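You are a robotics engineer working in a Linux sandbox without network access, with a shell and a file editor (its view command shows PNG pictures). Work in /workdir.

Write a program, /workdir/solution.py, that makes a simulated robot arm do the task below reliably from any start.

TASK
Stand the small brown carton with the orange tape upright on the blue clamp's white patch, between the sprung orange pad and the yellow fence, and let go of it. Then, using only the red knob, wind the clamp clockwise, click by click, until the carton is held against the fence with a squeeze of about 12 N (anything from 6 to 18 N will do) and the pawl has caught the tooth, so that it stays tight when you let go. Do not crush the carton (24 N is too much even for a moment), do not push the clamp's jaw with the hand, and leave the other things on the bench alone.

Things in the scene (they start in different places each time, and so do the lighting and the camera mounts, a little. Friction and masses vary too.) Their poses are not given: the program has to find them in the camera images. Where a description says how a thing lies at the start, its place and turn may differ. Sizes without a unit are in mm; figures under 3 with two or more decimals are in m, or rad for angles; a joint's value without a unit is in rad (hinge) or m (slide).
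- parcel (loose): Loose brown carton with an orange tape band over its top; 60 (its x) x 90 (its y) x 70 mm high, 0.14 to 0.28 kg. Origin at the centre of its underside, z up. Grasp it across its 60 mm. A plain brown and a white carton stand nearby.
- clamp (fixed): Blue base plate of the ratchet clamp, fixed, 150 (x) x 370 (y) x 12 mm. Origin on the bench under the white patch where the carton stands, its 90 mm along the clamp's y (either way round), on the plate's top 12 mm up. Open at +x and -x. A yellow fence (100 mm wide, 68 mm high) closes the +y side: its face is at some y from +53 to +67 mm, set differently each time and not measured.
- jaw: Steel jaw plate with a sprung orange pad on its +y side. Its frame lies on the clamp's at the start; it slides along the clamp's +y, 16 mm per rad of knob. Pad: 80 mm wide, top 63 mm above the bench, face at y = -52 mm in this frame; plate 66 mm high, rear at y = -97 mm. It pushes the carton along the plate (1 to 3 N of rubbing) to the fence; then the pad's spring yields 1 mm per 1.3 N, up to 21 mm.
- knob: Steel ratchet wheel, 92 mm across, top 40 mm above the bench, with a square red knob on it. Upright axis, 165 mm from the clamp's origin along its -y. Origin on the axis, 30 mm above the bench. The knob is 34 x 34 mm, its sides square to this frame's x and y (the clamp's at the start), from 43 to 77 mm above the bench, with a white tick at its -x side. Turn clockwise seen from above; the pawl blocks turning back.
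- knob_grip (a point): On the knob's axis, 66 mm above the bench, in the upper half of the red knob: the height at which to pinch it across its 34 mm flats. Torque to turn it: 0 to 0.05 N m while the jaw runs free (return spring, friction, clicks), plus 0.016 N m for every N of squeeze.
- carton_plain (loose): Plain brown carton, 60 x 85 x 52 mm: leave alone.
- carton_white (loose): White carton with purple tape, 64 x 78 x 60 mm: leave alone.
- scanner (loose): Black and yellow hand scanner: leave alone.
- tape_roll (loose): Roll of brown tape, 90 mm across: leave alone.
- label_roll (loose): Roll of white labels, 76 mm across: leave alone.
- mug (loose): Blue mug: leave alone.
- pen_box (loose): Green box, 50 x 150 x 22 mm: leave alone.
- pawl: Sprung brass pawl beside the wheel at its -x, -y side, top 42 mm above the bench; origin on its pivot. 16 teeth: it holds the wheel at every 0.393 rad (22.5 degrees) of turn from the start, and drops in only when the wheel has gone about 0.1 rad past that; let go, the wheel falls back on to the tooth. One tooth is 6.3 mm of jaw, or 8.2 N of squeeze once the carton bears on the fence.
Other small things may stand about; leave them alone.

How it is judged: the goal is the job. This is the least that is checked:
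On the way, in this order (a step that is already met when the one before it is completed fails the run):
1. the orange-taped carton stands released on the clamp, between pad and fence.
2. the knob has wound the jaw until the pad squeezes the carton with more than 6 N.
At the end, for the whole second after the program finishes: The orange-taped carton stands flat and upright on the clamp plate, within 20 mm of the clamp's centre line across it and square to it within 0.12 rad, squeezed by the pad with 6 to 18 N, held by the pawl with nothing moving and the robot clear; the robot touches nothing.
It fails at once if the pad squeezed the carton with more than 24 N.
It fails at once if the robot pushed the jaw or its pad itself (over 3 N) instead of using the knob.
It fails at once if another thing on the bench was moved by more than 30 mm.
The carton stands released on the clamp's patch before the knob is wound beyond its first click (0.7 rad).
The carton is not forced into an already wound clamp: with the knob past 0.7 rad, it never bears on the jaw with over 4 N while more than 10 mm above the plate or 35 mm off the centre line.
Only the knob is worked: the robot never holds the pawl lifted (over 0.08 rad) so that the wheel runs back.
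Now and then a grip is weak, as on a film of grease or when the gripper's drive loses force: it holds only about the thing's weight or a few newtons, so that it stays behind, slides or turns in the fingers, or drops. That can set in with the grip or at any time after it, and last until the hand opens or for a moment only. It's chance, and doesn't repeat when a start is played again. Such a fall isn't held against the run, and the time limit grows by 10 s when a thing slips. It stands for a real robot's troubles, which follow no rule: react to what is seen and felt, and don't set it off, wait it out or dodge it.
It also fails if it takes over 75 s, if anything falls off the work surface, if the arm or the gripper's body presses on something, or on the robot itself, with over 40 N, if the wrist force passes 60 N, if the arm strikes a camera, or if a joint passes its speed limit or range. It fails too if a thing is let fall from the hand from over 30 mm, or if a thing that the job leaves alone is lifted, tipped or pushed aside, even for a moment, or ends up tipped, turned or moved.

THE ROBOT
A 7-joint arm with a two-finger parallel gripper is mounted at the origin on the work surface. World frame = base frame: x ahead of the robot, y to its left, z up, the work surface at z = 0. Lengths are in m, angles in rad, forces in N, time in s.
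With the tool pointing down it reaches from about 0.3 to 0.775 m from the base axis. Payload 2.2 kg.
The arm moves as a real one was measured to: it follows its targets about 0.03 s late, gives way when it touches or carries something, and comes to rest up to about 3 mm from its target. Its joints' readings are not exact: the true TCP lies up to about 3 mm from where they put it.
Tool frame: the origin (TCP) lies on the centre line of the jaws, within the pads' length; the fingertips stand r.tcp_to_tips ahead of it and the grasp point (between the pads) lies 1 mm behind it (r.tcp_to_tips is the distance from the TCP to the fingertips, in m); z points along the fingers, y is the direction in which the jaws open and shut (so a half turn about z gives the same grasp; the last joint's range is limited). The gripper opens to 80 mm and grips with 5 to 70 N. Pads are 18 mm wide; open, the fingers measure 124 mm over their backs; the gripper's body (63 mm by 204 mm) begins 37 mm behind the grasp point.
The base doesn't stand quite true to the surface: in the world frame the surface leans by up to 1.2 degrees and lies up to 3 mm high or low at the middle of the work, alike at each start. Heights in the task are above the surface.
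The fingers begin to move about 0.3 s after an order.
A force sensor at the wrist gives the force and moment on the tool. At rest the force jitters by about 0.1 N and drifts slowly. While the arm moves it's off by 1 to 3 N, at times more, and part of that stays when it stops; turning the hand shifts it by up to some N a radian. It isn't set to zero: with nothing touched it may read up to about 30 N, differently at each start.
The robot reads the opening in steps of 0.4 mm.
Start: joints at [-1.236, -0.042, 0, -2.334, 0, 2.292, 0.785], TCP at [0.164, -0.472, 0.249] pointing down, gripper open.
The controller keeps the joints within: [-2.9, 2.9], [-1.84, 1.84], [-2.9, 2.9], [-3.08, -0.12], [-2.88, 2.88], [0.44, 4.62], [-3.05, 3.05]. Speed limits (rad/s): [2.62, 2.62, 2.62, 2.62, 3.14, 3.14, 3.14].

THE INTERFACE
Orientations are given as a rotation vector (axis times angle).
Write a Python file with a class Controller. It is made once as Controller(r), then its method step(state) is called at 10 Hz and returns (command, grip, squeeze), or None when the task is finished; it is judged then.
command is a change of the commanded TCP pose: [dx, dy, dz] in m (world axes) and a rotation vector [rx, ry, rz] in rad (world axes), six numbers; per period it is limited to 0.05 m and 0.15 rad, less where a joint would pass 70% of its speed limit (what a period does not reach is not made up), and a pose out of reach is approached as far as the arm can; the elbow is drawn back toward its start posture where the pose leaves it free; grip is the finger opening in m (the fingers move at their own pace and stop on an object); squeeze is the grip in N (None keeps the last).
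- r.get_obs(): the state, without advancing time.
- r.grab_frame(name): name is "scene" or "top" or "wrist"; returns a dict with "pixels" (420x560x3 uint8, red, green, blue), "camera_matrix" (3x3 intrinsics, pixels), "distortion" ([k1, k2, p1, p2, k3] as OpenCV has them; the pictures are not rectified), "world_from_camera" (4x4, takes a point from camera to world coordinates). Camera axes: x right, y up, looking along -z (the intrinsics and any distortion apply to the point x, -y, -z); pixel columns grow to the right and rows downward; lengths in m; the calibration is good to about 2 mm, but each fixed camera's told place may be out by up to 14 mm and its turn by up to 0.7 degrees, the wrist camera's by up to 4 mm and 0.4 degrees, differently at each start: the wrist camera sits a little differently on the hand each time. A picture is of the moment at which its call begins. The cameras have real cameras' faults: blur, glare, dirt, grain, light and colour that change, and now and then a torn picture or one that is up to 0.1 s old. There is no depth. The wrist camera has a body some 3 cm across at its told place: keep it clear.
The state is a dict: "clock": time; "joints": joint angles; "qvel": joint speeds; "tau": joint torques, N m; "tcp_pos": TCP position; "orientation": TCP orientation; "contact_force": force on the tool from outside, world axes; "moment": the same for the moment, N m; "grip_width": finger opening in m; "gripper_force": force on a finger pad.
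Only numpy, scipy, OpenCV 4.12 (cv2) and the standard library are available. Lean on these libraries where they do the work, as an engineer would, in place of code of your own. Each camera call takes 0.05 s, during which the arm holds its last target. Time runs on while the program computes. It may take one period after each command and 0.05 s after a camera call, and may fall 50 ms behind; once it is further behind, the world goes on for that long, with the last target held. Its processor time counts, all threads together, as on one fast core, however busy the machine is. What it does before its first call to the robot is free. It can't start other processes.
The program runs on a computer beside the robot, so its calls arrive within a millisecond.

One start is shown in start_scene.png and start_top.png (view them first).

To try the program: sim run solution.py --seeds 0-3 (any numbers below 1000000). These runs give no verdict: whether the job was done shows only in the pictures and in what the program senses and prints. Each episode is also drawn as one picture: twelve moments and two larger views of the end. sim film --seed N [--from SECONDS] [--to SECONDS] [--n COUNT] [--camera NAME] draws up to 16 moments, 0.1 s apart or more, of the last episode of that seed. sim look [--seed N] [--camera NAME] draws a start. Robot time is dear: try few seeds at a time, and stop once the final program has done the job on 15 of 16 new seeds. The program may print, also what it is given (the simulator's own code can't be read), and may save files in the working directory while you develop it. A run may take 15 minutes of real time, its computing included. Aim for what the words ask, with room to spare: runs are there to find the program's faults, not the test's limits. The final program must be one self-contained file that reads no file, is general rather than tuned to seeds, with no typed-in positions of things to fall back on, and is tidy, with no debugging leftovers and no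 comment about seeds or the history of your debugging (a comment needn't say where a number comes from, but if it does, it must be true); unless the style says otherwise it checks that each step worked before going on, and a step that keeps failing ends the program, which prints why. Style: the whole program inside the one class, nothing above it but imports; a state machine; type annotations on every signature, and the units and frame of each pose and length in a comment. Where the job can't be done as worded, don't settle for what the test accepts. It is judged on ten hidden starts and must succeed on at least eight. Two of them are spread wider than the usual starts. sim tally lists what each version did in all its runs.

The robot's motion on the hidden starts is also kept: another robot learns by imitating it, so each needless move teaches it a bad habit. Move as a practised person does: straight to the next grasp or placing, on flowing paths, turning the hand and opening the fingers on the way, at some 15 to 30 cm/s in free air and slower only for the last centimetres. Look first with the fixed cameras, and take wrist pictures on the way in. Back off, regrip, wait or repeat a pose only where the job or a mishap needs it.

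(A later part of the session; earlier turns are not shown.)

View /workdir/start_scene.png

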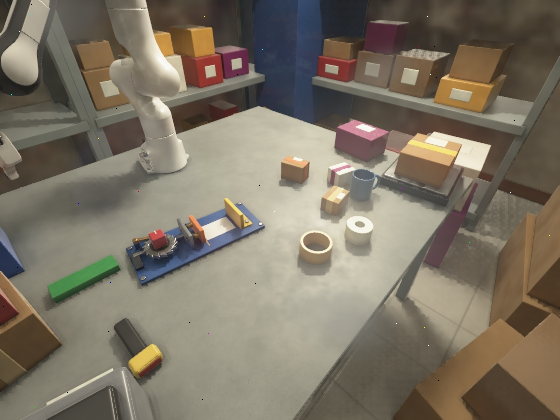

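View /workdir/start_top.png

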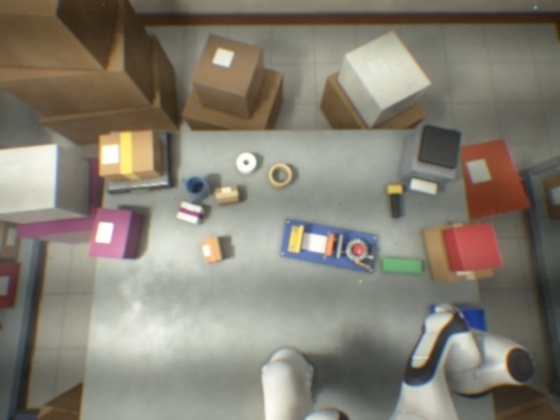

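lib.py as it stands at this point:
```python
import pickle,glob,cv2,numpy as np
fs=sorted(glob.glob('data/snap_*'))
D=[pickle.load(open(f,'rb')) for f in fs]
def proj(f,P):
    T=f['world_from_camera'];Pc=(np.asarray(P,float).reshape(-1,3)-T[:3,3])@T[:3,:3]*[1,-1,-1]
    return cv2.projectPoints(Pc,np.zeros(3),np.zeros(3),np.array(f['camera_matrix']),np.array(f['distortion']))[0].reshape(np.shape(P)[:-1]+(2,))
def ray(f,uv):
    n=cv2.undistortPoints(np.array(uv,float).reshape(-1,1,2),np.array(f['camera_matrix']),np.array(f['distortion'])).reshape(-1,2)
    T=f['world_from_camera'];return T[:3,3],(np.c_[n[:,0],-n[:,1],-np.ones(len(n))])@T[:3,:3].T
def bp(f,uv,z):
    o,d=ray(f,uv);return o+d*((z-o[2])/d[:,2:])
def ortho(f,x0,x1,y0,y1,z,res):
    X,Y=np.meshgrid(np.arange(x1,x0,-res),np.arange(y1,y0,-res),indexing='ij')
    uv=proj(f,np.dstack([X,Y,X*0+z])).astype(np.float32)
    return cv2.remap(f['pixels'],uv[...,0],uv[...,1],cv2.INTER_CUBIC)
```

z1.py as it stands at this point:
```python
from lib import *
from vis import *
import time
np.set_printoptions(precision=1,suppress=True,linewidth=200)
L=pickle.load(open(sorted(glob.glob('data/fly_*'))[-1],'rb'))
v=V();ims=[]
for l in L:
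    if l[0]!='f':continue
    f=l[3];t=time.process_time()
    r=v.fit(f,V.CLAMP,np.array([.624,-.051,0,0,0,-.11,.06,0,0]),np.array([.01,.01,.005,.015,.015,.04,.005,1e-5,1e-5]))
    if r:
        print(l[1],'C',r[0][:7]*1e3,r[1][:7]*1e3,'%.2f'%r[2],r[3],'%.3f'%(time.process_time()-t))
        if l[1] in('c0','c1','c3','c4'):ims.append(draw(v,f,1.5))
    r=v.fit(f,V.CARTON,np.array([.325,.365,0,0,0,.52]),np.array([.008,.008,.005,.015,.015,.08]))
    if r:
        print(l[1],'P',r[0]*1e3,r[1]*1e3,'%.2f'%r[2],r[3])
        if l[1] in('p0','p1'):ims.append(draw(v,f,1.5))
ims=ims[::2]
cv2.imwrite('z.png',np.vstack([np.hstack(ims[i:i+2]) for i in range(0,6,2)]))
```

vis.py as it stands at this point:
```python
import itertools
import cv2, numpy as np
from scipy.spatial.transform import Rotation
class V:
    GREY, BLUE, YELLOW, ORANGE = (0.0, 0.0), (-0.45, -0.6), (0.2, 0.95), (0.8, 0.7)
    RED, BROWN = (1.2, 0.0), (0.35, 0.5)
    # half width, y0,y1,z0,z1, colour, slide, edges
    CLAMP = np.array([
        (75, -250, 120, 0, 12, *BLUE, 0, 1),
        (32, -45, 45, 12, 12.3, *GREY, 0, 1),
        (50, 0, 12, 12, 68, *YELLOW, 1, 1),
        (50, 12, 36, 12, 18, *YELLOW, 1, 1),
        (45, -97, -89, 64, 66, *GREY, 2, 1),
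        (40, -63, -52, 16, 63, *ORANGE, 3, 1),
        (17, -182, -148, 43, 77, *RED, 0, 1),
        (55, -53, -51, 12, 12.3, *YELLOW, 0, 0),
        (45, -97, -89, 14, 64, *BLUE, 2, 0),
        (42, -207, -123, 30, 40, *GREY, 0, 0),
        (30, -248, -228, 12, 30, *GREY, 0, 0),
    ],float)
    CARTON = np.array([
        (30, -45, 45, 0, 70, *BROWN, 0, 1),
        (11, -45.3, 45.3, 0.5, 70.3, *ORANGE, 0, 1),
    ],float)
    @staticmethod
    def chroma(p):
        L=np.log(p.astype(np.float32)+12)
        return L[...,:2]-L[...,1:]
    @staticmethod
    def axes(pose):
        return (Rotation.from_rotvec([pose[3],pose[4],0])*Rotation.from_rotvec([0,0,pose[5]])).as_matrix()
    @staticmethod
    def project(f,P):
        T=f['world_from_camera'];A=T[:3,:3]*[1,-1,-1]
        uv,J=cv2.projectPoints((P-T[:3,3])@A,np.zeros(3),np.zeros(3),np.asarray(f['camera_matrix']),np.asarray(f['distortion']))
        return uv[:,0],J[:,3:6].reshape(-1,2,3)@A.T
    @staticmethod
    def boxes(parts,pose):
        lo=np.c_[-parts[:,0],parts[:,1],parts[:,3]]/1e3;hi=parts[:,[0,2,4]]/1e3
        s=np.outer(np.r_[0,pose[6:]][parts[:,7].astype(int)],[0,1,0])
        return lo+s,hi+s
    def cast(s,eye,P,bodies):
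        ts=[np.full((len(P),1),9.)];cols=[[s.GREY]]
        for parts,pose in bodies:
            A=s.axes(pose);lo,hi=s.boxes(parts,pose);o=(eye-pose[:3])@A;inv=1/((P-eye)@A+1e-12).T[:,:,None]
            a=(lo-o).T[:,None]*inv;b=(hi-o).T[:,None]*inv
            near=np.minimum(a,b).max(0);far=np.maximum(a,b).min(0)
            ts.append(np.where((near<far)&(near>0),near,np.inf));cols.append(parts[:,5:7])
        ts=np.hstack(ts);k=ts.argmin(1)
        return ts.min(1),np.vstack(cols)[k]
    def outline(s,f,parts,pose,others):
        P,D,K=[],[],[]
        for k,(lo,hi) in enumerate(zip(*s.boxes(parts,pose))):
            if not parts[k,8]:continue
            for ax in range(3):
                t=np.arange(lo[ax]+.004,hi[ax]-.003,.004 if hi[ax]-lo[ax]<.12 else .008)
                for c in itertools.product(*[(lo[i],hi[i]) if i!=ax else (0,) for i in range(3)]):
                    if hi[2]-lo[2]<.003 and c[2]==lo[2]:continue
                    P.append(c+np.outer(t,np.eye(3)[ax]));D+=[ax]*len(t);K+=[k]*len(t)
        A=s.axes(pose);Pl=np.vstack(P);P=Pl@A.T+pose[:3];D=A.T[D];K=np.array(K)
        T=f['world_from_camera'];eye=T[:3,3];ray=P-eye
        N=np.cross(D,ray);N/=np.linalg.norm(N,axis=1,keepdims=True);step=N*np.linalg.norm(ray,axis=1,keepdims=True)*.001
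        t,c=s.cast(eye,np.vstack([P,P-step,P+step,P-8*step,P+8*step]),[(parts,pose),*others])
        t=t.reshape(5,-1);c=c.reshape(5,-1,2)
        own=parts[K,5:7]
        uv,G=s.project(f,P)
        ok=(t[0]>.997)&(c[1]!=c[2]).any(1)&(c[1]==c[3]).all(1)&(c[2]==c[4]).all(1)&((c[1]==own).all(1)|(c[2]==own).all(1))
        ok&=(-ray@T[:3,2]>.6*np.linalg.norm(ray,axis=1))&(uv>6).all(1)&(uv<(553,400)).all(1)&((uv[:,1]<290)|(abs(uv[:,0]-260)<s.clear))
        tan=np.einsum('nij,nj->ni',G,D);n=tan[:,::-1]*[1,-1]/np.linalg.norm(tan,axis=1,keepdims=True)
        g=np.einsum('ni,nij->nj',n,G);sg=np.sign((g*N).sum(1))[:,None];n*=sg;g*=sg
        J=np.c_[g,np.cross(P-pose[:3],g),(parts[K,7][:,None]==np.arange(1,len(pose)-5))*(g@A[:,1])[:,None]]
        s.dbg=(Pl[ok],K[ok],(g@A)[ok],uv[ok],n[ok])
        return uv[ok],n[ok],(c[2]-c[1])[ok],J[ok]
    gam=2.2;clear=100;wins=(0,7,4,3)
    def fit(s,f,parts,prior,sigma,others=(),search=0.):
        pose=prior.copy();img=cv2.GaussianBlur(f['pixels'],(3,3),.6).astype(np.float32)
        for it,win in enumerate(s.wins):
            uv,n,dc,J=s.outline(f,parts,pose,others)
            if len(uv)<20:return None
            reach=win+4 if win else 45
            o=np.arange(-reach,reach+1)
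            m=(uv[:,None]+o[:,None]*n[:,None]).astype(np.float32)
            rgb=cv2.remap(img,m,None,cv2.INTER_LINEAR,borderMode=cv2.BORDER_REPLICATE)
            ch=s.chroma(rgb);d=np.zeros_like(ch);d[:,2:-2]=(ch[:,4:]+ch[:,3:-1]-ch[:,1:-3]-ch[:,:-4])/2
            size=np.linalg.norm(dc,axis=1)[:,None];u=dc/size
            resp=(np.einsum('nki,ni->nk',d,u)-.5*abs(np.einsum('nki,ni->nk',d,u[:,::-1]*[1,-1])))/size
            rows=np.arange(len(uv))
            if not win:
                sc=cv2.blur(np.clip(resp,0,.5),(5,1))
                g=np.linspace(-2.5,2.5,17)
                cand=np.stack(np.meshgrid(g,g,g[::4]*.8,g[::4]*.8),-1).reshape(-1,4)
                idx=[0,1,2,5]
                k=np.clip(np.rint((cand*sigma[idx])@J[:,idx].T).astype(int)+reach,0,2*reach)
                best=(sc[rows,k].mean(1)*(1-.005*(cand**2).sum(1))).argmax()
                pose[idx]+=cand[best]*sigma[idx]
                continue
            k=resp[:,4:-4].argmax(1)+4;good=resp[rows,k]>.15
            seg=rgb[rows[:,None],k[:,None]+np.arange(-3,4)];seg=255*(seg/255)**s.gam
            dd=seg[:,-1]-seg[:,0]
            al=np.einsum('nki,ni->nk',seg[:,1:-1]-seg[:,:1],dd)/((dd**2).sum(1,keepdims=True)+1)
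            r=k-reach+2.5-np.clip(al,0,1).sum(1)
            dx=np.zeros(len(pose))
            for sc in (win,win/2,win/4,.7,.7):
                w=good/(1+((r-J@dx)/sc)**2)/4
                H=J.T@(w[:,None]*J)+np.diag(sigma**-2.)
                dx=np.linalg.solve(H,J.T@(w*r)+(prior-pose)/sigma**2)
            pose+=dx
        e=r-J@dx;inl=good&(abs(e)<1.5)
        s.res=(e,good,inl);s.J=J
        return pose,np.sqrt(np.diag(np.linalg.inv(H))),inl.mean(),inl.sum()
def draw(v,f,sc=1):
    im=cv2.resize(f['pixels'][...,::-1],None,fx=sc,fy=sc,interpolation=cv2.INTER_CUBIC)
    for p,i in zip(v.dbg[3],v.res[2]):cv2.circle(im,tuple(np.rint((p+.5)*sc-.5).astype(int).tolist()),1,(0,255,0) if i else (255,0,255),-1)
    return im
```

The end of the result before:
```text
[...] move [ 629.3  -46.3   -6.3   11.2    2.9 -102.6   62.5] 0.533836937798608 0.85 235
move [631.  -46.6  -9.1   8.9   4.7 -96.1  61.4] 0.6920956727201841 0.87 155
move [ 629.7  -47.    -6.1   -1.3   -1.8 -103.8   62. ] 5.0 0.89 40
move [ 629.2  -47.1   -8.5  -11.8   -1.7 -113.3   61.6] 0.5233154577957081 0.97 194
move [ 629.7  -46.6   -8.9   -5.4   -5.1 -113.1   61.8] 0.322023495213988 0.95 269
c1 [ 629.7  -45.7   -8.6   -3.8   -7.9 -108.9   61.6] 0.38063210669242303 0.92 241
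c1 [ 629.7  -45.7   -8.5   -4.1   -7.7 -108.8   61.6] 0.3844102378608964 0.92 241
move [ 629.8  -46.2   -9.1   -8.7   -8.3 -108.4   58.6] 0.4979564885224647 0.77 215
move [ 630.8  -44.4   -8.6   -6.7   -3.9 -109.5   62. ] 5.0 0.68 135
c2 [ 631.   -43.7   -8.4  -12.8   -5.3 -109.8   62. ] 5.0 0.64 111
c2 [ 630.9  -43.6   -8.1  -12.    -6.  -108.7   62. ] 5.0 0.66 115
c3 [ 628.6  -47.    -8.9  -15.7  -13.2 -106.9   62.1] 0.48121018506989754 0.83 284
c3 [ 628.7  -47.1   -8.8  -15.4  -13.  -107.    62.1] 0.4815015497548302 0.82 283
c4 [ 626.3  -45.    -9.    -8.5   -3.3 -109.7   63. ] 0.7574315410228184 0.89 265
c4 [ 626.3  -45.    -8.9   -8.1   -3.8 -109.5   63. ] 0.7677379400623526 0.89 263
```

```bash
cd /workdir; cat > solution.py <<'E'
import itertools
from typing import Any, Callable, Generator, Optional, Sequence

import cv2
import numpy as np
from scipy.spatial.transform import Rotation


class Controller:
    """Stands the orange-taped carton in the ratchet clamp and winds the clamp tight.

    A state machine: each state is a generator that yields one order per period
    and returns the next state, or None to end the program.

    Conventions (m, rad, N, s and the world frame unless a comment says otherwise):
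      hand pose  [x, y, z, yaw]: the TCP, tool pointing down, yaw of the tool's x axis
                 (the wrist camera sits on the tool's +x side).
      body pose  [x, y, z, tilt about x, tilt about y, yaw] of a thing's own frame; the
                 clamp's has a seventh entry, the y of the fence's face in the clamp frame.
      wound      angle of the knob, clockwise from its start.
    """

    Order = tuple[np.ndarray, float, float]
    Steps = Generator[Order, None, Any]
    Body = tuple[np.ndarray, np.ndarray]  # model, body pose

    # Colours as (log red/green, log green/blue), which shade and exposure hardly change.
    GREY, BLUE, YELLOW = (0.0, 0.0), (-0.45, -0.6), (0.2, 0.95)
    ORANGE, RED, BROWN = (0.8, 0.7), (1.2, 0.0), (0.35, 0.5)

    # Models, one box a row, in mm in the thing's own frame:
    # half width in x, y from, y to, z from, z to, colour, moves with the fence, edges are used.
    CLAMP = np.array([
        (75.3, -243.5, 127.3, 0, 12, *BLUE, 0, 1),  # plate
        (32.5, -50, 50, 12, 12.3, *GREY, 0, 1),  # white patch
        (50.2, 0, 11.6, 12, 68, *YELLOW, 1, 1),  # fence
        (50.2, 11.6, 40, 12, 18, *YELLOW, 1, 1),  # its foot
        (40.2, -62.4, -52, 16, 63, *ORANGE, 0, 1),  # pad
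        (45, -97, -87, 64, 66, *GREY, 0, 1),  # top of the jaw plate
        (17, -182, -148, 43, 77, *RED, 0, 1),  # knob
        (45, -97, -87, 14, 64, *BLUE, 0, 0),  # jaw plate, which mirrors the blue
        (55, -53, -51, 12, 12.3, *YELLOW, 0, 0),  # painted line
        (42, -207, -123, 30, 40, *GREY, 0, 0),  # wheel
        (30, -243, -223, 12, 30, *GREY, 0, 0),  # end block
    ])
    CARTON = np.array([
        (30, -45, 45, 0, 70, *BROWN, 0, 1),
        (11, -45.3, 45.3, 0.5, 70.3, *ORANGE, 0, 1),  # tape
    ])
    KNOB = np.array([  # origin on the bench under its axis
        (17, -17, 17, 43, 77, *RED, 0, 1),
        (46, -46, 46, 30, 40, *GREY, 0, 0),  # wheel
    ])

    # The clamp, in m in the clamp frame.
    PLATE_TOP = 0.012
    PAD_FACE = -0.052
    FENCE_MIDDLE = 0.060  # middle of the range of the fence's setting
    KNOB_Y = -0.165
    KNOB_GRIP = 0.066
    KNOB_WIDTH = 0.034
    LEAD = 0.016  # m of jaw per rad of knob, and N m of torque per N of squeeze
    SPRING = 1300.0  # N/m
    TOOTH = np.pi / 8  # rad
    OVERWIND = 0.18  # rad past a tooth; the pawl drops in at about 0.1
    SQUEEZE = 12.0  # N

    # The carton, in m in its own frame.
    CARTON_WIDTH = 0.060
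    CARTON_LENGTH = 0.090
    CARTON_GRIP = 0.056  # TCP height: high, so that the hand's body clears the neighbours

    # The hand. Heights in m above the bench, openings in m, grips in N.
    PERIOD = 0.1  # s
    SURVEY_HEIGHT = 0.26  # of the TCP
    CARRY_HEIGHT = 0.115  # of the carton's underside
    OPEN, KNOB_OPEN = 0.080, 0.056
    CARTON_FORCE, KNOB_FORCE = 30.0, 60.0
    BUMP = 9.0  # N of upward force that ends a descent
    TRIES = 4

    # Plan view of the bench: world x, y of its first cell and the cell size in m; cell counts.
    PLAN_CORNER, PLAN_CELL, PLAN_SHAPE = np.array([0.10, -0.70]), 0.006, (128, 234)

    def __init__(self, r: Any) -> None:
        cv2.setNumThreads(1)
        self.r = r
        self.obs: dict = {}
        self.target = np.zeros(4)  # commanded hand pose
        self.opening, self.force = self.OPEN, self.CARTON_FORCE
        self.clamp = np.zeros(7)  # body pose
        self.carton = np.zeros(6)  # body pose
        self.knob = np.zeros(6)  # body pose
        self.held = np.zeros(6)  # the carton's body pose relative to the hand pose
        self.sightings: dict[str, list] = {"clamp": [], "carton": [], "knob": []}
        self.candidates: list[np.ndarray] = []  # body poses of what may be the carton
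        self.knob_zero = 0.0  # hand yaw that is square to the unwound knob
        self.tooth = 0  # tooth on which the pawl holds
        self.felt = 0.0  # N of squeeze, from the knob's torque
        self.failures: dict[str, int] = {}
        self.state = self._look()

    def step(self, state: dict) -> Optional[Order]:
        self.obs = state
        while True:
            try:
                return next(self.state)
            except StopIteration as end:
                if end.value is None:
                    return None
                self.state = end.value

    # ------------------------------------------------------------------ states

    def _look(self) -> Steps:
        """Finds the clamp and the carton with the fixed cameras."""
        self.target = self._hand()
        for camera in ("top", "scene") * 2:
            frame = self.r.grab_frame(camera)
            clamp = self._find_clamp(frame)
            if clamp is not None:
                self.clamp = clamp
                self.candidates = [c for c in self._find_cartons(frame) if not self._on_clamp(c)]
                if self.candidates:
                    self.carton = self.candidates.pop(0)
                    return self._approach(survey=True)
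            yield self._order()
        return self._stop("the fixed cameras do not show both the clamp and the carton")

    def _approach(self, survey: bool = False) -> Steps:
        """Flies to the carton, over the clamp if it is to be surveyed, and down around it."""
        self.opening, self.force = self.OPEN, self.CARTON_FORCE
        self.sightings["carton"] = []
        yaw = self._nearest(self.carton[5] + np.pi / 2, self._slot_yaw() - 0.6, np.pi)

        def goal() -> np.ndarray:
            turn = self._nearest(self.carton[5] + np.pi / 2, yaw, np.pi)
            return np.r_[self.carton[:2], self.carton[2] + self.CARTON_GRIP, turn]

        points = [self._above(goal(), 0.22), goal()]
        looks = [(left, self._see_carton) for left in (0.20, 0.125, 0.07)]
        if survey:
            over = self._on(self.clamp, [-0.03, -0.07, self.SURVEY_HEIGHT])
            legs = np.linalg.norm([over - self.target[:3], points[0][:3] - over], axis=1)
            points.insert(0, np.r_[over, min(0.0, np.interp(legs[0], [0, legs.sum()], [self.target[3], yaw]))])
            beyond = legs[1] + 0.12
            looks = [(beyond + left, self._see_clamp) for left in (0.10, 0.02, -0.06)] + looks

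        def watch(left: float) -> Optional[str]:
            if left < 0.06 and not self.sightings["carton"]:
                return "the wrist camera does not show the orange-taped carton"
            if left < 0.006:
                self.opening = 0.0  # the fingers start late
            return None

        trouble = yield from self._travel(points, goal, looks, watch, blend=(0.15, 0.09))
        if trouble:
            return self._retry("approach", trouble, self._search())
        return self._grasp()

    def _grasp(self) -> Steps:
        """Closes on the carton and checks that it is between the fingers."""
        closed = yield from self._close(self.CARTON_WIDTH)
        if not closed:
            return self._retry("grasp", "the fingers did not close on the carton", self._search())
        self.held = self._to_hand(self.carton, self._hand())
        self.held[[1, 5]] = 0.0, np.pi / 2  # the fingers centre and square it
        return self._carry()

    def _carry(self) -> Steps:
        """Lifts the carton over its neighbours and lowers it to just above the plate."""
        def goal() -> np.ndarray:
            gap_middle = min((self.PAD_FACE + self.clamp[6]) / 2, 0.005)
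            place = self._on(self.clamp, [0.0, gap_middle, self.PLATE_TOP + 0.005])
            yaw = self._slot_yaw()
            return np.r_[place - Rotation.from_euler("z", yaw).apply(self.held[:3]), yaw]

        def watch(left: float) -> Optional[str]:
            return None if self._holding() else "the carton slipped from the fingers"

        height = self.CARRY_HEIGHT - self.held[2]
        points = [self._above(self.target, height), self._above(goal(), height), goal()]
        looks = [(left, self._see_load) for left in (0.20, 0.125, 0.085)]
        trouble = yield from self._travel(points, goal, looks, watch, blend=(0.07, 0.035), end_speed=0.03)
        if trouble and self._holding():
            return self._retry("placing", trouble, self._carry())
        if trouble:
            return self._retry("carrying", trouble, self._search())
        return self._set_down()

    def _set_down(self) -> Steps:
        """Feels for the plate, then lets go."""
        free = self.obs["contact_force"][2]
        for _ in range(14):
            yield self._order(self.target - [0, 0, 0.002, 0])
            if self.obs["contact_force"][2] - free > 3.5 or not self._holding():
                break
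        yield from self._open(self.OPEN, self.CARTON_WIDTH + 0.006)
        self.carton = self._from_hand(self.held, self._hand())
        self.knob = np.r_[self._on(self.clamp, [0, self.KNOB_Y, 0]), self.clamp[3:6]]
        return self._reach_knob()

    def _search(self) -> Steps:
        """After a mishap: rises with open fingers and finds the carton again."""
        yield from self._open(self.OPEN, self.CARTON_WIDTH + 0.006)
        yield from self._travel([self._above(self.target, self.SURVEY_HEIGHT)])
        frame = self.r.grab_frame("wrist")
        for guess in self._find_cartons(frame):
            guess[2] = self.clamp[2] + self.PLATE_TOP * self._on_clamp(guess)
            found = self._fit_carton(frame, guess, [0.008, 0.008, 0.008, 0.015, 0.015, 0.08])
            if found:
                self.carton = found[0]
                return self._approach()
        if self.candidates:
            self.carton = self.candidates.pop(0)
            return self._approach()
        return self._stop("the orange-taped carton is not to be seen standing upright")

    def _reach_knob(self) -> Steps:
        """Hops from the carton to the knob, checking on the way that the carton stands in the slot."""
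        self.sightings["carton"], self.sightings["knob"] = [], []

        def goal() -> np.ndarray:
            self.knob_zero = self._slot_yaw()
            return np.r_[self._on(self.knob, [0, 0, self.KNOB_GRIP]), self.knob_zero - self.tooth * self.TOOTH]

        def watch(left: float) -> Optional[str]:
            if left < 0.12 and self.opening:
                self.opening, self.force = self.KNOB_OPEN, self.KNOB_FORCE
            if left < 0.12 and self.tooth == 0 and not self._in_slot():
                return "the carton does not stand between pad and fence"
            if left < 0.006:
                self.opening = 0.0  # the fingers start late
            return None

        points = [self._above(self.target, 0.135), self._above(goal(), 0.135), goal()]
        looks = [(0.21, self._see_carton), (0.085, self._see_knob), (0.05, self._see_knob)]
        trouble = yield from self._travel(points, goal, looks, watch, blend=(0.04, 0.04))
        if trouble and not self._in_slot():
            return self._retry("placing", trouble, self._search())
        if trouble:
            return self._retry("reaching the knob", trouble, self._withdraw())
        return self._wind()

    def _wind(self) -> Steps:
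        """Winds the knob past the chosen tooth and eases it back on to the pawl."""
        if not (yield from self._close(self.KNOB_WIDTH)):
            return self._retry("pinch", "the fingers did not close on the knob's flats", self._withdraw())
        rest = self.obs["contact_force"].copy()
        pinch = self.obs["grip_width"]
        wanted = self._wanted_tooth()
        seat = wanted * self.TOOTH

        def turn(wound: float) -> Controller.Order:
            # The hand yields to side loads, so that it turns about the knob's true axis.
            load = self.obs["contact_force"] - rest
            give = np.clip(0.00015 * (load - np.clip(load, -1.5, 1.5)), -0.001, 0.001)
            return self._order(np.r_[self.target[:3] + give, self.knob_zero - wound])

        wound, rate = self.knob_zero - self.target[3], 0.0
        while wound < seat + self.OVERWIND - 1e-6:
            left = seat + self.OVERWIND - wound
            rate = min(rate + 0.3, 1.0, 0.2 + 1.2 * left)
            wound += min(rate * self.PERIOD, left)
            yield turn(wound)
            if self.obs["grip_width"] > pinch + 0.002:
                return self._retry("winding", "the knob slipped in the fingers", self._withdraw())
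            self.tooth = max(self.tooth, int((wound - 0.1) / self.TOOTH))
        yield turn(wound)
        for past in (0.14, 0.09, 0.05, 0.02, 0.0, -0.015):
            yield turn(seat + past)
        return self._withdraw()

    def _withdraw(self) -> Steps:
        """Lets go of the knob, rises clear and reads off the tooth on which the pawl holds."""
        yield from self._open(self.KNOB_OPEN, self.KNOB_WIDTH + 0.006)
        yield from self._travel([self._above(self.target, 0.135)])
        for _ in range(3):
            tooth = self._read_tooth(self.r.grab_frame("wrist"))
            if tooth is not None:
                break
            yield self._order()
        else:
            return self._stop("the wrist camera does not show the knob")
        self.tooth = tooth
        if tooth < self._wanted_tooth():
            return self._retry("tightening", "the pawl does not hold the wanted tooth", self._reach_knob())
        print(f"done: the pawl holds tooth {tooth}, squeeze about {self._squeeze(tooth * self.TOOTH):.1f} N")
        return None

    def _retry(self, step: str, why: str, remedy: Steps) -> Steps:
        """Counts a failed step and goes on to its remedy, unless it keeps failing."""
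        self.failures[step] = self.failures.get(step, 0) + 1
        if self.failures[step] >= self.TRIES:
            return self._stop(f"{step} keeps failing: {why}")
        print(f"{self.obs['clock']:.1f} s, {step}: {why}")
        return remedy

    def _stop(self, why: str) -> Steps:
        print(f"giving up: {why}")
        yield self._order()

    # ------------------------------------------------------------------ the job's geometry

    def _squeeze(self, wound: float) -> float:
        """Squeeze in N that the measured fence gives at this angle of the knob."""
        slack = self.clamp[6] - self.CARTON_LENGTH - self.PAD_FACE
        return self.SPRING * (self.LEAD * wound - slack)

    def _wanted_tooth(self) -> int:
        return min(range(10), key=lambda tooth: abs(self._squeeze(tooth * self.TOOTH) - self.SQUEEZE))

    def _slot_yaw(self) -> float:
        """Hand yaw along the clamp that leaves the last joint room for all the winding."""
        return self._nearest(self.clamp[5] + np.pi / 2, np.pi / 2, np.pi)

    def _in_clamp(self, pose: np.ndarray) -> np.ndarray:
        """A body's origin in the clamp frame."""
        return (pose[:3] - self.clamp[:3]) @ self._axes(self.clamp)

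    def _on_clamp(self, pose: np.ndarray) -> bool:
        x, y, _ = self._in_clamp(pose)
        return abs(x) < 0.075 and -0.243 < y < 0.127

    def _in_slot(self) -> bool:
        x, y, z = self._in_clamp(self.carton)
        skew = self._nearest(self.carton[5] - self.clamp[5], 0.0, np.pi)
        flat = abs(z - self.PLATE_TOP) < 0.012 and np.linalg.norm(self.carton[3:5]) < 0.1
        return flat and abs(x) < 0.014 and abs(y) < 0.025 and abs(skew) < 0.15

    def _holding(self) -> bool:
        return abs(self.obs["grip_width"] - self.CARTON_WIDTH) < 0.006

    @staticmethod
    def _nearest(angle: float, to: float, period: float) -> float:
        return angle + period * round((to - angle) / period)

    @staticmethod
    def _axes(pose: np.ndarray) -> np.ndarray:
        """Rotation matrix of a body pose."""
        return (Rotation.from_rotvec([pose[3], pose[4], 0]) * Rotation.from_euler("z", pose[5])).as_matrix()

    def _on(self, pose: np.ndarray, point: Sequence[float]) -> np.ndarray:
        """World position of a point given in m in a body's frame; its slight tilt is left out."""
        return pose[:3] + Rotation.from_euler("z", pose[5]).apply(point)

    @staticmethod
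    def _from_hand(held: np.ndarray, hand: np.ndarray) -> np.ndarray:
        """Body pose in the world from one relative to a hand pose."""
        turn = Rotation.from_euler("z", hand[3])
        return np.r_[hand[:3] + turn.apply(held[:3]), turn.apply([*held[3:5], 0])[:2], hand[3] + held[5]]

    @staticmethod
    def _to_hand(pose: np.ndarray, hand: np.ndarray) -> np.ndarray:
        """Body pose relative to a hand pose from one in the world."""
        turn = Rotation.from_euler("z", -hand[3])
        return np.r_[turn.apply(pose[:3] - hand[:3]), turn.apply([*pose[3:5], 0])[:2], pose[5] - hand[3]]

    # ------------------------------------------------------------------ motion

    def _hand(self) -> np.ndarray:
        """Measured hand pose."""
        axes = Rotation.from_rotvec(self.obs["orientation"]).as_matrix()
        yaw = self._nearest(np.arctan2(axes[1, 0], axes[0, 0]), self.target[3], 2 * np.pi)
        return np.r_[self.obs["tcp_pos"], yaw]

    def _above(self, hand: np.ndarray, height: float) -> np.ndarray:
        """The hand pose moved to a height in m above the bench."""
        return np.r_[hand[:2], self.clamp[2] + height, hand[3]]

    def _order(self, hand: Optional[np.ndarray] = None) -> Order:
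        """The order that takes the commanded hand pose to `hand`, or holds it."""
        change = np.zeros(4) if hand is None else hand - self.target
        self.target = self.target + change
        self.velocity = change / self.PERIOD
        return np.r_[change[:3], 0.0, 0.0, change[3]], self.opening, self.force

    def _open(self, opening: float, clear: float) -> Steps:
        """Opens the fingers and waits until they are `clear` m apart."""
        self.opening = opening
        for _ in range(20):
            if self.obs["grip_width"] > clear:
                return
            yield self._order()

    def _close(self, width: float) -> Steps:
        """Closes the fingers; returns whether they bear on something `width` m wide."""
        self.opening = 0.0
        for _ in range(15):
            before = self.obs["grip_width"]
            yield self._order()
            now = self.obs["grip_width"]
            if now < width - 0.005:
                return False
            if now < width + 0.003 and abs(now - before) < 0.0006 and self.obs["gripper_force"] > 0.5 * self.force:
                return True
        return False

    def _plan(self, points: list[np.ndarray], blend: tuple[float, float],
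              end_speed: float) -> tuple[np.ndarray, np.ndarray]:
        """Hand poses, one a period, through rounded corners, and the m of path left at each.

        `blend` is how far, in m, the rounding of a corner reaches along level and upright legs.
        """
        corners = [self.target, *points]
        curve = [corners[0]]
        t = np.linspace(0, 1, 20)[:, None]
        for i in range(1, len(points)):
            ends = []
            for j in (i - 1, i + 1):
                leg = corners[j] - corners[i]
                length = np.linalg.norm(leg[:3]) + 1e-9
                reach = blend[int(abs(leg[2]) > 0.7 * length)]
                ends.append(leg * min(reach / length, 0.8 if j in (0, len(points)) else 0.5))
            curve.extend(corners[i] + ends[0] * (1 - t) ** 2 + ends[1] * t ** 2)
        curve = np.array([*curve, corners[-1]])
        moves = np.diff(curve, axis=0)
        length = np.r_[0, np.cumsum(np.linalg.norm(moves[:, :3], axis=1))]
        # Turning counts as 0.22 m of path a radian, which keeps the wrist within its speed.
        effort = np.r_[0, np.cumsum(np.maximum(np.diff(length), 0.22 * abs(moves[:, 3])))]
        marks, done, speed = [], 0.0, 0.0
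        while done < effort[-1]:
            speed = min(speed + 0.06, 0.30, max(end_speed, 0.025) + 2.2 * (effort[-1] - done))
            done += speed * self.PERIOD
            marks.append(done)
        poses = np.column_stack([np.interp(marks, effort, column) for column in curve.T])
        return poses, length[-1] - np.interp(marks, effort, length)

    def _travel(self, points: list[np.ndarray], goal: Optional[Callable[[], np.ndarray]] = None,
                looks: Sequence[tuple[float, Callable[[dict], None]]] = (),
                watch: Optional[Callable[[float], Optional[str]]] = None,
                blend: tuple[float, float] = (0.05, 0.05), end_speed: float = 0.0) -> Steps:
        """Follows a path whose end is steered on to `goal` as the wrist pictures move that.

        `looks` pairs m of path left with the reader of a picture taken there; `watch` is
        called with the m left each period. Returns None, or the trouble that ended the move.
        """
        poses, lefts = self._plan(points, blend, end_speed)
        looks = list(looks)
        shift = np.zeros(4)
        forces = []
        for pose, left in zip(poses, lefts):
            if goal:
                miss = goal() - points[-1] - shift
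                shift += np.clip(0.6 * miss, *np.outer([-1, 1], [0.006, 0.006, 0.006, 0.03]))
            yield self._order(pose + shift)
            forces.append(self.obs["contact_force"][2])
            if self.velocity[2] < 0 and left < 0.1 and forces[-1] - np.median(forces[-10:]) > self.BUMP:
                yield self._order(self.target + [0, 0, 0.015, 0])
                return "the hand met something on the way down"
            trouble = watch(left) if watch else None
            if trouble:
                return trouble
            reader = None
            while looks and left < looks[0][0]:
                reader = looks.pop(0)[1]
            if reader:
                reader(self.r.grab_frame("wrist"))
        return None

    # ------------------------------------------------------------------ wrist pictures

    def _record(self, name: str, pose: np.ndarray, error: np.ndarray) -> np.ndarray:
        """Adds a sighting of a body and returns the weighted median of all its sightings.

        A picture may be old, so speed counts against it; a newer one is taken nearer to
        where the hand will work, so age counts too. Neither bears on the fence's setting.
        """
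        level, upright, turning = np.linalg.norm(self.velocity[:2]), *abs(self.velocity[2:])
        blur = np.r_[0.001 + 0.04 * np.array([level, level, upright]), 0.01, 0.01, 0.004 + 0.04 * turning, 0.0]
        for _, weight in self.sightings[name]:
            weight[:6] *= 0.8
        self.sightings[name].append((pose, 1 / (error ** 2 + blur[:len(pose)] ** 2)))
        poses, weights = map(np.array, zip(*self.sightings[name]))
        return np.quantile(poses, 0.5, axis=0, weights=weights, method="inverted_cdf")

    def _see_clamp(self, frame: dict, others: Sequence[Body] = ()) -> None:
        first = not self.sightings["clamp"]
        spread = 0.012 if first else 0.004 + 0.02 * np.linalg.norm(self.velocity[:3])
        found = self._fit(frame, self.CLAMP, self.clamp, [spread, spread, 0.006, 0.012, 0.012, 0.02, 0.005], others)
        if found and found[2] > 0.5 and found[1][1] < 0.002:
            before, self.clamp = self.clamp, self._record("clamp", *found[:2])
            if not self.sightings["carton"]:  # the fixed camera erred much alike for the carton
                self.carton[:3] += self.clamp[:3] - before[:3]

    def _see_carton(self, frame: dict) -> None:
        spread = 0.006 if self.sightings["carton"] else 0.010
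        found = self._fit_carton(frame, self.carton, [spread, spread, 0.008, 0.015, 0.015, 0.08])
        if found:
            self.carton = self._record("carton", *found[:2])

    def _see_load(self, frame: dict) -> None:
        """Measures how the carton sits in the fingers, and the clamp beyond it."""
        hand = self._hand()
        found = self._fit(frame, self.CARTON, self._from_hand(self.held, hand),
                          [0.004, 0.004, 0.004, 0.03, 0.03, 0.02], [(self.CLAMP, self.clamp)])
        self._see_clamp(frame, [(self.CARTON, self._from_hand(self.held, hand))])

    def _see_knob(self, frame: dict) -> None:
        found = self._fit(frame, self.KNOB, self.knob, [0.004, 0.004, 0.004, 0.01, 0.01, 0.03])
        if found and found[2] > 0.5:
            self.knob = self._record("knob", *found[:2])

    def _read_tooth(self, frame: dict) -> Optional[int]:
        """The tooth, no later than the last one passed, that the knob's turn in the picture shows."""
        for tooth in range(self.tooth, max(self.tooth - 4, -1), -1):
            guess = np.r_[self.knob[:5], self.clamp[5] - tooth * self.TOOTH]
            found = self._fit(frame, self.KNOB, guess, [0.004, 0.004, 0.004, 0.01, 0.01, 0.03])
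            if found and found[2] > 0.5 and abs(found[0][5] - guess[5]) < 0.1:
                self.knob = found[0]
                return tooth
        return None

    def _fit_carton(self, frame: dict, guess: np.ndarray, spread: Sequence[float]) -> Optional[tuple]:
        """Fits the carton's model, and accepts it only if the tape is redder than the board."""
        found = self._fit(frame, self.CARTON, guess, spread, [(self.CLAMP, self.clamp)])
        if not found or found[2] < 0.5:
            return None
        spots = [(x, y, 0.07) for x in (-0.005, 0.005, -0.02, 0.02) for y in (-0.036, -0.026, 0.026, 0.036)]
        pixels = self._project(frame, self._on(np.r_[found[0]], spots))[0]
        redness = self._colours(frame, pixels[None])[0, :, 0]
        return found if np.median(redness[:8]) - np.median(redness[8:]) > 0.08 else None

    # ------------------------------------------------------------------ finding things in a plan view

    def _plan_view(self, frame: dict, height: float) -> np.ndarray:
        """Colours, less the bench's own, on a world x, y grid `height` m above the bench."""
        cells = np.indices(self.PLAN_SHAPE).reshape(2, -1).T * self.PLAN_CELL + self.PLAN_CORNER
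        pixels, seen = self._project(frame, np.c_[cells, np.full(len(cells), height)])
        colours = self._colours(frame, pixels.reshape(*self.PLAN_SHAPE, 2))
        seen = seen.reshape(self.PLAN_SHAPE)
        return (colours - np.median(colours[seen], axis=0)) * seen[..., None]

    def _stencil(self, boxes: np.ndarray, yaw: float, radius: float) -> np.ndarray:
        """Plan view of a model's boxes, turned by `yaw`, out to `radius` m from its origin."""
        cells = int(radius / self.PLAN_CELL)
        u, v = np.indices((2 * cells + 1,) * 2) - cells
        x, y = np.cos(yaw) * u + np.sin(yaw) * v, np.cos(yaw) * v - np.sin(yaw) * u
        picture = np.zeros((*x.shape, 2))
        for box in boxes:
            half, low, high = box[:3] / 1000 / self.PLAN_CELL
            cover = np.clip(np.minimum(half - abs(x), np.minimum(y - low, high - y)) + 0.5, 0, 1)
            picture += cover[..., None] * (box[5:7] - picture)
        return picture.astype(np.float32)

    def _find_clamp(self, frame: dict) -> Optional[np.ndarray]:
        """Body pose of the clamp, searched for all over the bench."""
        middle = -0.058  # y of the plate's middle in the clamp frame
        boxes = self.CLAMP[[0, 1, 2, 3, 4, 9, 6]]
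        boxes[:, 1:3] += 1000 * (boxes[:, 7:8] * self.FENCE_MIDDLE - middle)
        view = self._plan_view(frame, 0.03)
        matches = []
        for yaw in np.arange(0, np.pi, np.pi / 24) - np.pi / 2:
            stencil = self._stencil(boxes, yaw, 0.2)
            for turn, picture in ((yaw, stencil), (yaw + np.pi, cv2.flip(stencil, -1))):
                _, score, _, (column, row) = cv2.minMaxLoc(cv2.matchTemplate(view, picture, cv2.TM_CCORR_NORMED))
                matches.append((score, row + len(stencil) // 2, column + len(stencil) // 2, turn))
        score, row, column, yaw = max(matches)
        pose = np.r_[self.PLAN_CORNER + self.PLAN_CELL * np.array([row, column]), 0, 0, 0, yaw, self.FENCE_MIDDLE]
        pose[:3] = self._on(pose, [0, -middle, 0])
        found = self._fit(frame, self.CLAMP, pose, [0.006, 0.006, 0.001, 0.001, 0.001, 0.05, 0.003])
        return found[0] if score > 0.35 and found and found[2] > 0.4 else None

    def _find_cartons(self, frame: dict) -> list[np.ndarray]:
        """Body poses of orange-brown patches of the carton's size within reach, likeliest first."""
        view = self._plan_view(frame, 0.065)
        orange = np.clip(np.minimum(view[..., 0], 2 * view[..., 1]), 0, None)
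        large = cv2.getStructuringElement(cv2.MORPH_ELLIPSE, (17, 17))
        orange = cv2.morphologyEx(orange, cv2.MORPH_TOPHAT, large)
        boxes = np.array([(47, -62, 62, 0, 0, -1, 0), (32, -47, 47, 0, 0, 1, 0)], float)
        yaws = np.arange(0, np.pi, np.pi / 24)
        stencils = [self._stencil(boxes, yaw, 0.08)[..., 0] for yaw in yaws]
        scores = np.array([cv2.filter2D(orange, -1, s / s[s > 0].sum()) for s in stencils])
        best = scores.max(axis=0)
        cells = np.moveaxis(np.indices(self.PLAN_SHAPE), 0, -1) * self.PLAN_CELL + self.PLAN_CORNER
        reach = np.linalg.norm(cells, axis=-1)
        peaks = (best == cv2.dilate(best, large)) & (best > 0.04) & (reach > 0.27) & (reach < 0.79)
        found = []
        for row, column in np.argwhere(peaks):
            k = scores[:, row, column].argmax()
            red, yellow = view[max(row - 4, 0):row + 5, max(column - 4, 0):column + 5].mean(axis=(0, 1))
            rank = best[row, column] * np.clip(red / max(yellow, 0.01), 0, 1) ** 2
            found.append((rank, np.r_[cells[row, column], 0, 0, 0, yaws[k]]))
        return [pose for _, pose in sorted(found, key=lambda item: -item[0])[:5]]

    # ------------------------------------------------------------------ fitting a model's edges

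    @staticmethod
    def _project(frame: dict, points: np.ndarray) -> tuple[np.ndarray, np.ndarray]:
        """Pixels of world points, and which of them lie in the picture."""
        camera = frame["world_from_camera"]
        x, y, z = np.einsum("ni,ij->jn", points - camera[:3, 3], camera[:3, :3] * [1, -1, -1])
        x, y = x / np.maximum(z, 1e-3), y / np.maximum(z, 1e-3)
        k1, k2, p1, p2, k3 = frame["distortion"]
        r2 = x * x + y * y
        radial = 1 + r2 * (k1 + r2 * (k2 + r2 * k3))
        bent = np.c_[x * radial + 2 * p1 * x * y + p2 * (r2 + 2 * x * x),
                     y * radial + 2 * p2 * x * y + p1 * (r2 + 2 * y * y)]
        matrix = np.asarray(frame["camera_matrix"])
        pixels = bent * np.diag(matrix)[:2] + matrix[:2, 2]
        size = np.array(frame["pixels"].shape[1::-1])
        return pixels, (r2 < 1.6) & ((pixels > 5) & (pixels < size - 6)).all(axis=1)

    @staticmethod
    def _sample(frame: dict, pixels: np.ndarray) -> np.ndarray:
        """Red, green and blue at a grid of pixel positions."""
        if "smooth" not in frame:
            frame["smooth"] = cv2.GaussianBlur(frame["pixels"].astype(np.float32), (3, 3), 0.7)
        return cv2.remap(frame["smooth"], pixels.astype(np.float32), None, cv2.INTER_LINEAR,
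                         borderMode=cv2.BORDER_REPLICATE)

    def _colours(self, frame: dict, pixels: np.ndarray) -> np.ndarray:
        levels = np.log(self._sample(frame, pixels) + 12)
        return levels[..., :2] - levels[..., 1:]

    @staticmethod
    def _corners(model: np.ndarray, pose: np.ndarray) -> tuple[np.ndarray, np.ndarray]:
        """Lowest and highest corners of a model's boxes, in m in its own frame."""
        slide = np.outer(model[:, 7] * pose[6:].sum(), [0, 1, 0])
        return model[:, [0, 1, 3]] * [-0.001, 0.001, 0.001] + slide, model[:, [0, 2, 4]] * 0.001 + slide

    def _cast(self, eye: np.ndarray, points: np.ndarray, bodies: Sequence[Body]) -> tuple[np.ndarray, np.ndarray]:
        """For rays from `eye` through world points: the share of the way to the first box, and its colour."""
        shares, colours = [np.full((len(points), 1), 9.0)], [[self.GREY]]
        for model, pose in bodies:
            axes = self._axes(pose)
            inverse = 1 / (np.einsum("ni,ij->jn", points - eye, axes).astype(np.float32)[..., None] + 1e-9)
            a, b = ((corner - (eye - pose[:3]) @ axes).T[:, None].astype(np.float32) * inverse
                    for corner in self._corners(model, pose))
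            near, far = np.minimum(a, b).max(axis=0), np.maximum(a, b).min(axis=0)
            shares.append(np.where((near < far) & (near > 0), near, np.inf))
            colours.append(model[:, 5:7])
        shares = np.hstack(shares)
        return shares.min(axis=1), np.vstack(colours)[shares.argmin(axis=1)]

    def _outline(self, frame: dict, body: Body, others: Sequence[Body]) -> tuple[np.ndarray, ...]:
        """Points on a body's visible colour edges.

        Returns their pixels, the edges' normals in the picture, the change of colour along
        the normals, and the pixels that they move along them per unit of each pose entry.
        """
        model, pose = body
        rows = []  # x, y, z in m in the body's frame, axis of the edge, box
        for box, (low, high) in enumerate(zip(*self._corners(model, pose))):
            for axis in range(3 * int(model[box, 8])):
                span = high[axis] - low[axis]
                along = np.arange(low[axis] + 0.004, high[axis] - 0.003, np.clip(span / 18, 0.002, 0.008))
                for corner in itertools.product(*[(0,) if i == axis else (low[i], high[i]) for i in range(3)]):
                    if corner[2] != low[2] or high[2] - low[2] > 0.003:
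                        rows.append(np.array([*corner, axis, box]) + np.outer(along, np.eye(5)[axis]))
        rows = np.vstack(rows)
        axes = self._axes(pose)
        points = np.einsum("ij,nj->ni", axes, rows[:, :3]) + pose[:3]
        pixels, seen = self._project(frame, points)
        if frame["world_from_camera"][2, 3] < 0.5:  # the fingers fill the wrist picture's lower corners
            seen &= (pixels[:, 1] < 290) | ((abs(pixels[:, 0] - 260) < 100) & (pixels[:, 1] < 400))
        points, pixels = points[seen], pixels[seen]
        tangents, boxes = axes.T[rows[seen, 3].astype(int)], model[rows[seen, 4].astype(int)]

        eye = frame["world_from_camera"][:3, 3]
        across = np.cross(tangents, points - eye)
        across /= np.linalg.norm(across, axis=1, keepdims=True)
        nudge = 0.001 * across * np.linalg.norm(points - eye, axis=1, keepdims=True)
        shares, colours = self._cast(eye, np.vstack([points + k * nudge for k in (0, -1, 1, -8, 8)]), [body, *others])
        _, before, after, far_before, far_after = colours.reshape(5, len(points), 2)
        keep = ((shares[:len(points)] > 0.997) & (before != after).any(axis=1)
                & (before == far_before).all(axis=1) & (after == far_after).all(axis=1)
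                & ((before == boxes[:, 5:7]).all(axis=1) | (after == boxes[:, 5:7]).all(axis=1)))
        points, pixels, tangents, across, boxes = (a[keep] for a in (points, pixels, tangents, across, boxes))

        slopes = np.stack([(self._project(frame, points + 1e-5 * unit)[0] - pixels) / 1e-5 for unit in np.eye(3)], -1)
        normals = np.einsum("nij,nj->ni", slopes, tangents)[:, ::-1] * [1, -1]
        normals /= np.linalg.norm(normals, axis=1, keepdims=True)
        normals *= np.sign(np.einsum("ni,nij,nj->n", normals, slopes, across))[:, None]
        pull = np.einsum("ni,nij->nj", normals, slopes)
        jacobian = np.c_[pull, np.cross(points - pose[:3], pull), boxes[:, 7] * (pull @ axes[:, 1])]
        return pixels, normals, (after - before)[keep], jacobian[:, :len(pose)]

    def _edge_strength(self, frame: dict, outline: tuple[np.ndarray, ...], reach: int) -> np.ndarray:
        """Share of the expected change of colour found within `reach` pixels of each outline point."""
        pixels, normals, change, _ = outline
        colours = self._colours(frame, pixels[:, None] + np.arange(-reach - 2, reach + 3)[:, None] * normals[:, None])
        steps = (colours[:, 4:] + colours[:, 3:-1] - colours[:, 1:-3] - colours[:, :-4]) / 2
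        unit = change / (change ** 2).sum(axis=1, keepdims=True)
        wrong_hue = abs(np.einsum("nki,ni->nk", steps, unit[:, ::-1] * [1, -1]))
        return np.einsum("nki,ni->nk", steps, unit) - 0.5 * wrong_hue

    def _fit(self, frame: dict, model: np.ndarray, guess: np.ndarray, spread: Sequence[float],
             others: Sequence[Body] = ()) -> Optional[tuple[np.ndarray, np.ndarray, float]]:
        """Fits a model to a picture from a body pose that is good to about `spread`.

        `others` may hide it. Returns the body pose, its standard errors and the share of
        the outline that was found, or None if too little of the model is in view.
        """
        spread, pose = np.array(spread), guess.copy()
        for reach in (45, 8, 3):
            outline = self._outline(frame, (model, pose), others)
            pixels, normals, _, jacobian = outline
            if len(pixels) < 25:
                return None
            strength = self._edge_strength(frame, outline, reach)
            rows = np.arange(len(pixels))
            if reach == 45:  # a vote over a grid of places and turns
                fine, coarse = np.linspace(-2.5, 2.5, 17), np.linspace(-2, 2, 5)
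                grid = np.stack(np.meshgrid(fine, fine, coarse[1:-1] * 1.5, coarse), -1).reshape(-1, 4)
                free = [0, 1, 2, 5]
                moved = np.einsum("ci,ni->cn", grid * spread[free], jacobian[::2, free])
                columns = np.clip(np.rint(moved).astype(int) + reach, 0, 2 * reach)
                votes = cv2.blur(np.clip(strength, 0, 0.5), (5, 1))[rows[::2], columns].mean(axis=1)
                pose[free] += grid[np.argmax(votes * (1 - 0.005 * (grid ** 2).sum(axis=1)))] * spread[free]
                continue

            # Each edge is placed to a part of a pixel by the area under its step in light.
            found = strength.max(axis=1) > 0.15
            offsets = (strength.argmax(axis=1) - reach)[:, None] + np.arange(-3, 4)
            light = self._sample(frame, pixels[:, None] + offsets[..., None] * normals[:, None]) ** 2
            rise = light[:, -1] - light[:, 0]
            shares = np.einsum("nki,ni->nk", light[:, 1:-1] - light[:, :1], rise) / ((rise ** 2).sum(1)[:, None] + 1)
            misses = offsets[:, 3] + 2.5 - np.clip(shares, 0, 1).sum(axis=1)

            change = np.zeros(len(pose))
            for scale in (reach, reach / 2, reach / 4, 0.7, 0.7):
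                weights = found / (1 + ((misses - jacobian @ change) / scale) ** 2) / 4
                information = np.einsum("ni,n,nj->ij", jacobian, weights, jacobian) + np.diag(spread ** -2)
                change = np.linalg.solve(information, (weights * misses) @ jacobian + (guess - pose) / spread ** 2)
            pose += change
        share = np.mean(found & (abs(misses - jacobian @ change) < 1.5))
        return pose, np.sqrt(np.diag(np.linalg.inv(information))), share
E
cat > wrap.txt <<'E'

import pickle as _p, time as _t
_Base=Controller
class _R:
    def __init__(s,r,log): s.r=r;s.log=log;s.tcp_to_tips=r.tcp_to_tips
    def get_obs(s): return s.r.get_obs()
    def grab_frame(s,n):
        f=s.r.grab_frame(n);s.last=dict(f);s.log.append(('f',n,s.last));return f
class Controller(_Base):
    def __init__(s,r):
        s.log=[];super().__init__(_R(r,s.log))
    def _fit(s,frame,model,guess,spread,others=()):
        t=_t.process_time();r=super()._fit(frame,model,guess,spread,others)
        s.log.append(('fit',s.obs['clock'],s.state.__name__,s.r.last,{id(s.CLAMP):'CLAMP',id(s.CARTON):'CARTON',id(s.KNOB):'KNOB'}.get(id(model),'?'),guess.copy(),spread,[(m,p.copy()) for m,p in others],r,_t.process_time()-t,s.obs,getattr(s,'velocity',0)))
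        return r
    def step(s,st):
        try:o=super().step(st)
        except Exception:
            import traceback;traceback.print_exc();o=None
        s.log.append(('st',st,s.state.__name__,s.target.copy(),s.opening,s.knob_zero,s.clamp.copy(),s.held.copy()))
        if o is None or st['clock']>73:
            n='data/run_%d.pkl'%(_t.time_ns()//1000000%10**9);_p.dump(s.log,open(n,'wb'));print(n);return None
        return o
E
cat > go.sh <<'E'
cat solution.py wrap.txt > dev.py; sim run dev.py --seeds $1
E
cat > z1.py <<'E'
from lib import *
from solution import Controller
import time
np.set_printoptions(precision=3,suppress=True,linewidth=200)
c=Controller(None)
for cam in('top','scene'):
 for i,d in enumerate(D):
    f=d['f'][cam][0];t=time.process_time();cl=c._find_clamp(f)
    if cl is None:print(i,'none');continue
    c.clamp=cl;o=[k[[0,1,5]] for k in c._find_cartons(f) if not c._on_clamp(k)];print(i,cl[[0,1,5,6]],*o,round(time.process_time()-t,2))
E
python3 z1.py
```

```text
0 [ 0.498 -0.14  -0.251  0.065] [0.46  0.494 1.833] [ 0.478 -0.586  1.571] [ 0.4   -0.592  1.702] [0.586 0.236 2.618] 0.65
1 [0.436 0.087 0.231 0.061] [0.52  0.29  1.702] [ 0.328 -0.7    0.   ] [ 0.478 -0.574  1.309] [ 0.346 -0.598  1.833] 0.6
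2 [ 0.578 -0.077 -0.209  0.064] [0.526 0.146 0.916] [ 0.412 -0.622  1.702] [ 0.484 -0.604  1.963] [ 0.1   -0.55   1.309] 0.51
3 [ 0.624 -0.048 -0.114  0.06 ] [0.328 0.368 0.524] [ 0.472 -0.592  1.44 ] [ 0.394 -0.592  1.702] [ 0.34  -0.598  1.833] 0.52
4 [ 0.621 -0.092 -0.219  0.059] [0.496 0.356 0.524] [ 0.388 -0.598  2.094] [ 0.316 -0.688  0.262] [ 0.46  -0.562  0.131] 0.53
5 [ 0.489 -0.072  0.044  0.061] [0.46  0.23  3.011] [ 0.412 -0.628  1.178] [ 0.346 -0.622  1.833] [ 0.112 -0.574  1.047] 0.43
6 [ 0.466 -0.068 -0.05   0.062] [0.586 0.146 1.309] [ 0.46  -0.616  1.833] [ 0.4   -0.622  1.44 ] [ 0.124 -0.58   0.524] 0.46
7 [ 0.554 -0.115 -0.129  0.065] [0.454 0.332 2.225] [ 0.484 -0.61   1.44 ] [ 0.4   -0.61   1.963] [ 0.112 -0.556  0.916] 0.37
8 [ 0.534 -0.019  0.14   0.06 ] [0.43  0.194 2.618] [ 0.4   -0.622  2.094] [ 0.484 -0.586  0.131] [0.514 0.362 3.011] 0.53
9 [ 0.627 -0.009  0.134  0.065] [ 0.49  -0.586  1.44 ] [ 0.412 -0.598  1.963] [ 0.34  -0.688  0.131] 0.53
10 [ 0.619  0.054 -0.177  0.058] [0.484 0.17  1.178] [ 0.472 -0.586  1.44 ] [ 0.352 -0.592  1.702] [ 0.328 -0.688  0.131] 0.52
11 [ 0.599 -0.084 -0.123  0.065] [0.586 0.206 0.262] [ 0.478 -0.574  1.571] [ 0.364 -0.592  1.702] [ 0.346 -0.688  0.131] 0.53
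12 [ 0.447 -0.063 -0.168  0.058] [0.478 0.284 2.618] [ 0.4   -0.592  1.963] [ 0.484 -0.586  1.178] [ 0.334 -0.688  3.011] 0.5
13 none
14 [ 0.436 -0.104  0.188  0.06 ] [0.562 0.35  2.487] [ 0.484 -0.586  1.309] [ 0.352 -0.592  1.833] [ 0.4   -0.58   1.702] 0.48
15 [ 0.624  0.007 -0.244  0.058] [0.43  0.386 1.963] [ 0.49  -0.592  1.178] [ 0.34  -0.586  0.131] 0.49
0 [ 0.476 -0.138 -0.252  0.067] [ 0.436 -0.592  3.011] [ 0.502 -0.58   1.833] [0.616 0.188 2.356] [0.286 0.698 0.   ] 0.46
1 none
2 [ 0.564 -0.072 -0.208  0.063] [0.568 0.104 0.785] [ 0.442 -0.586  0.262] [ 0.322 -0.58   1.44 ] 0.39
3 [ 0.628 -0.051 -0.099  0.059] [0.394 0.278 0.654] [ 0.424 -0.586  1.44 ] [0.334 0.614 1.963] 0.51
4 [ 0.619 -0.089 -0.214  0.061] [0.538 0.296 0.524] [ 0.448 -0.592  1.44 ] [ 0.502 -0.58   1.833] [ 0.334 -0.58   1.309] 0.54
5 [ 0.494 -0.064  0.038  0.058] [0.508 0.158 0.916] [ 0.448 -0.598  0.131] [ 0.34  -0.586  1.44 ] [0.352 0.614 1.44 ] 0.53
6 [ 0.472 -0.063 -0.062  0.062] [0.64  0.116 0.131] [ 0.436 -0.592  1.44 ] [0.328 0.638 1.702] [ 0.358 -0.58   1.309] 0.54
7 [ 0.548 -0.107 -0.157  0.065] [0.46  0.35  2.225] [0.352 0.638 0.393] [ 0.46  -0.58   1.702] [0.604 0.326 0.262] 0.53
8 [ 0.555 -0.02   0.129  0.056] [0.46  0.176 2.487] [ 0.466 -0.592  3.011] [ 0.34  -0.586  1.309] [0.364 0.602 1.702] 0.48
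9 [ 0.606 -0.01   0.137  0.063] [0.598 0.284 0.524] [0.322 0.65  1.571] [ 0.514 -0.574  1.702] [0.592 0.122 0.   ] 0.43
10 [ 0.625  0.062 -0.169  0.06 ] [0.532 0.152 0.393] [ 0.514 -0.568  1.833] [ 0.466 -0.574  1.571] [0.568 0.338 0.393] 0.43
11 [ 0.585 -0.092 -0.133  0.064] [0.616 0.134 0.524] [0.334 0.62  1.702] [0.592 0.302 2.749] [ 0.442 -0.592  0.262] 0.45
12 [ 0.464 -0.076 -0.181  0.054] [0.496 0.254 2.356] [ 0.472 -0.586  3.011] [ 0.526 -0.574  1.702] [ 0.352 -0.58   1.309] 0.44
13 [ 0.568 -0.03  -0.242  0.064] [0.586 0.278 0.   ] [0.61  0.218 0.654] [ 0.46  -0.598  1.702] [ 0.34  -0.586  1.309] 0.47
14 [ 0.433 -0.11   0.178  0.062] [0.55  0.356 2.356] [ 0.454 -0.58   1.571] [0.598 0.29  2.225] [0.328 0.65  1.309] 0.45
15 [ 0.627 -0.003 -0.237  0.057] [0.442 0.368 2.094] [ 0.52  -0.574  1.702] [0.502 0.284 2.094] [0.592 0.314 0.393] 0.45
```

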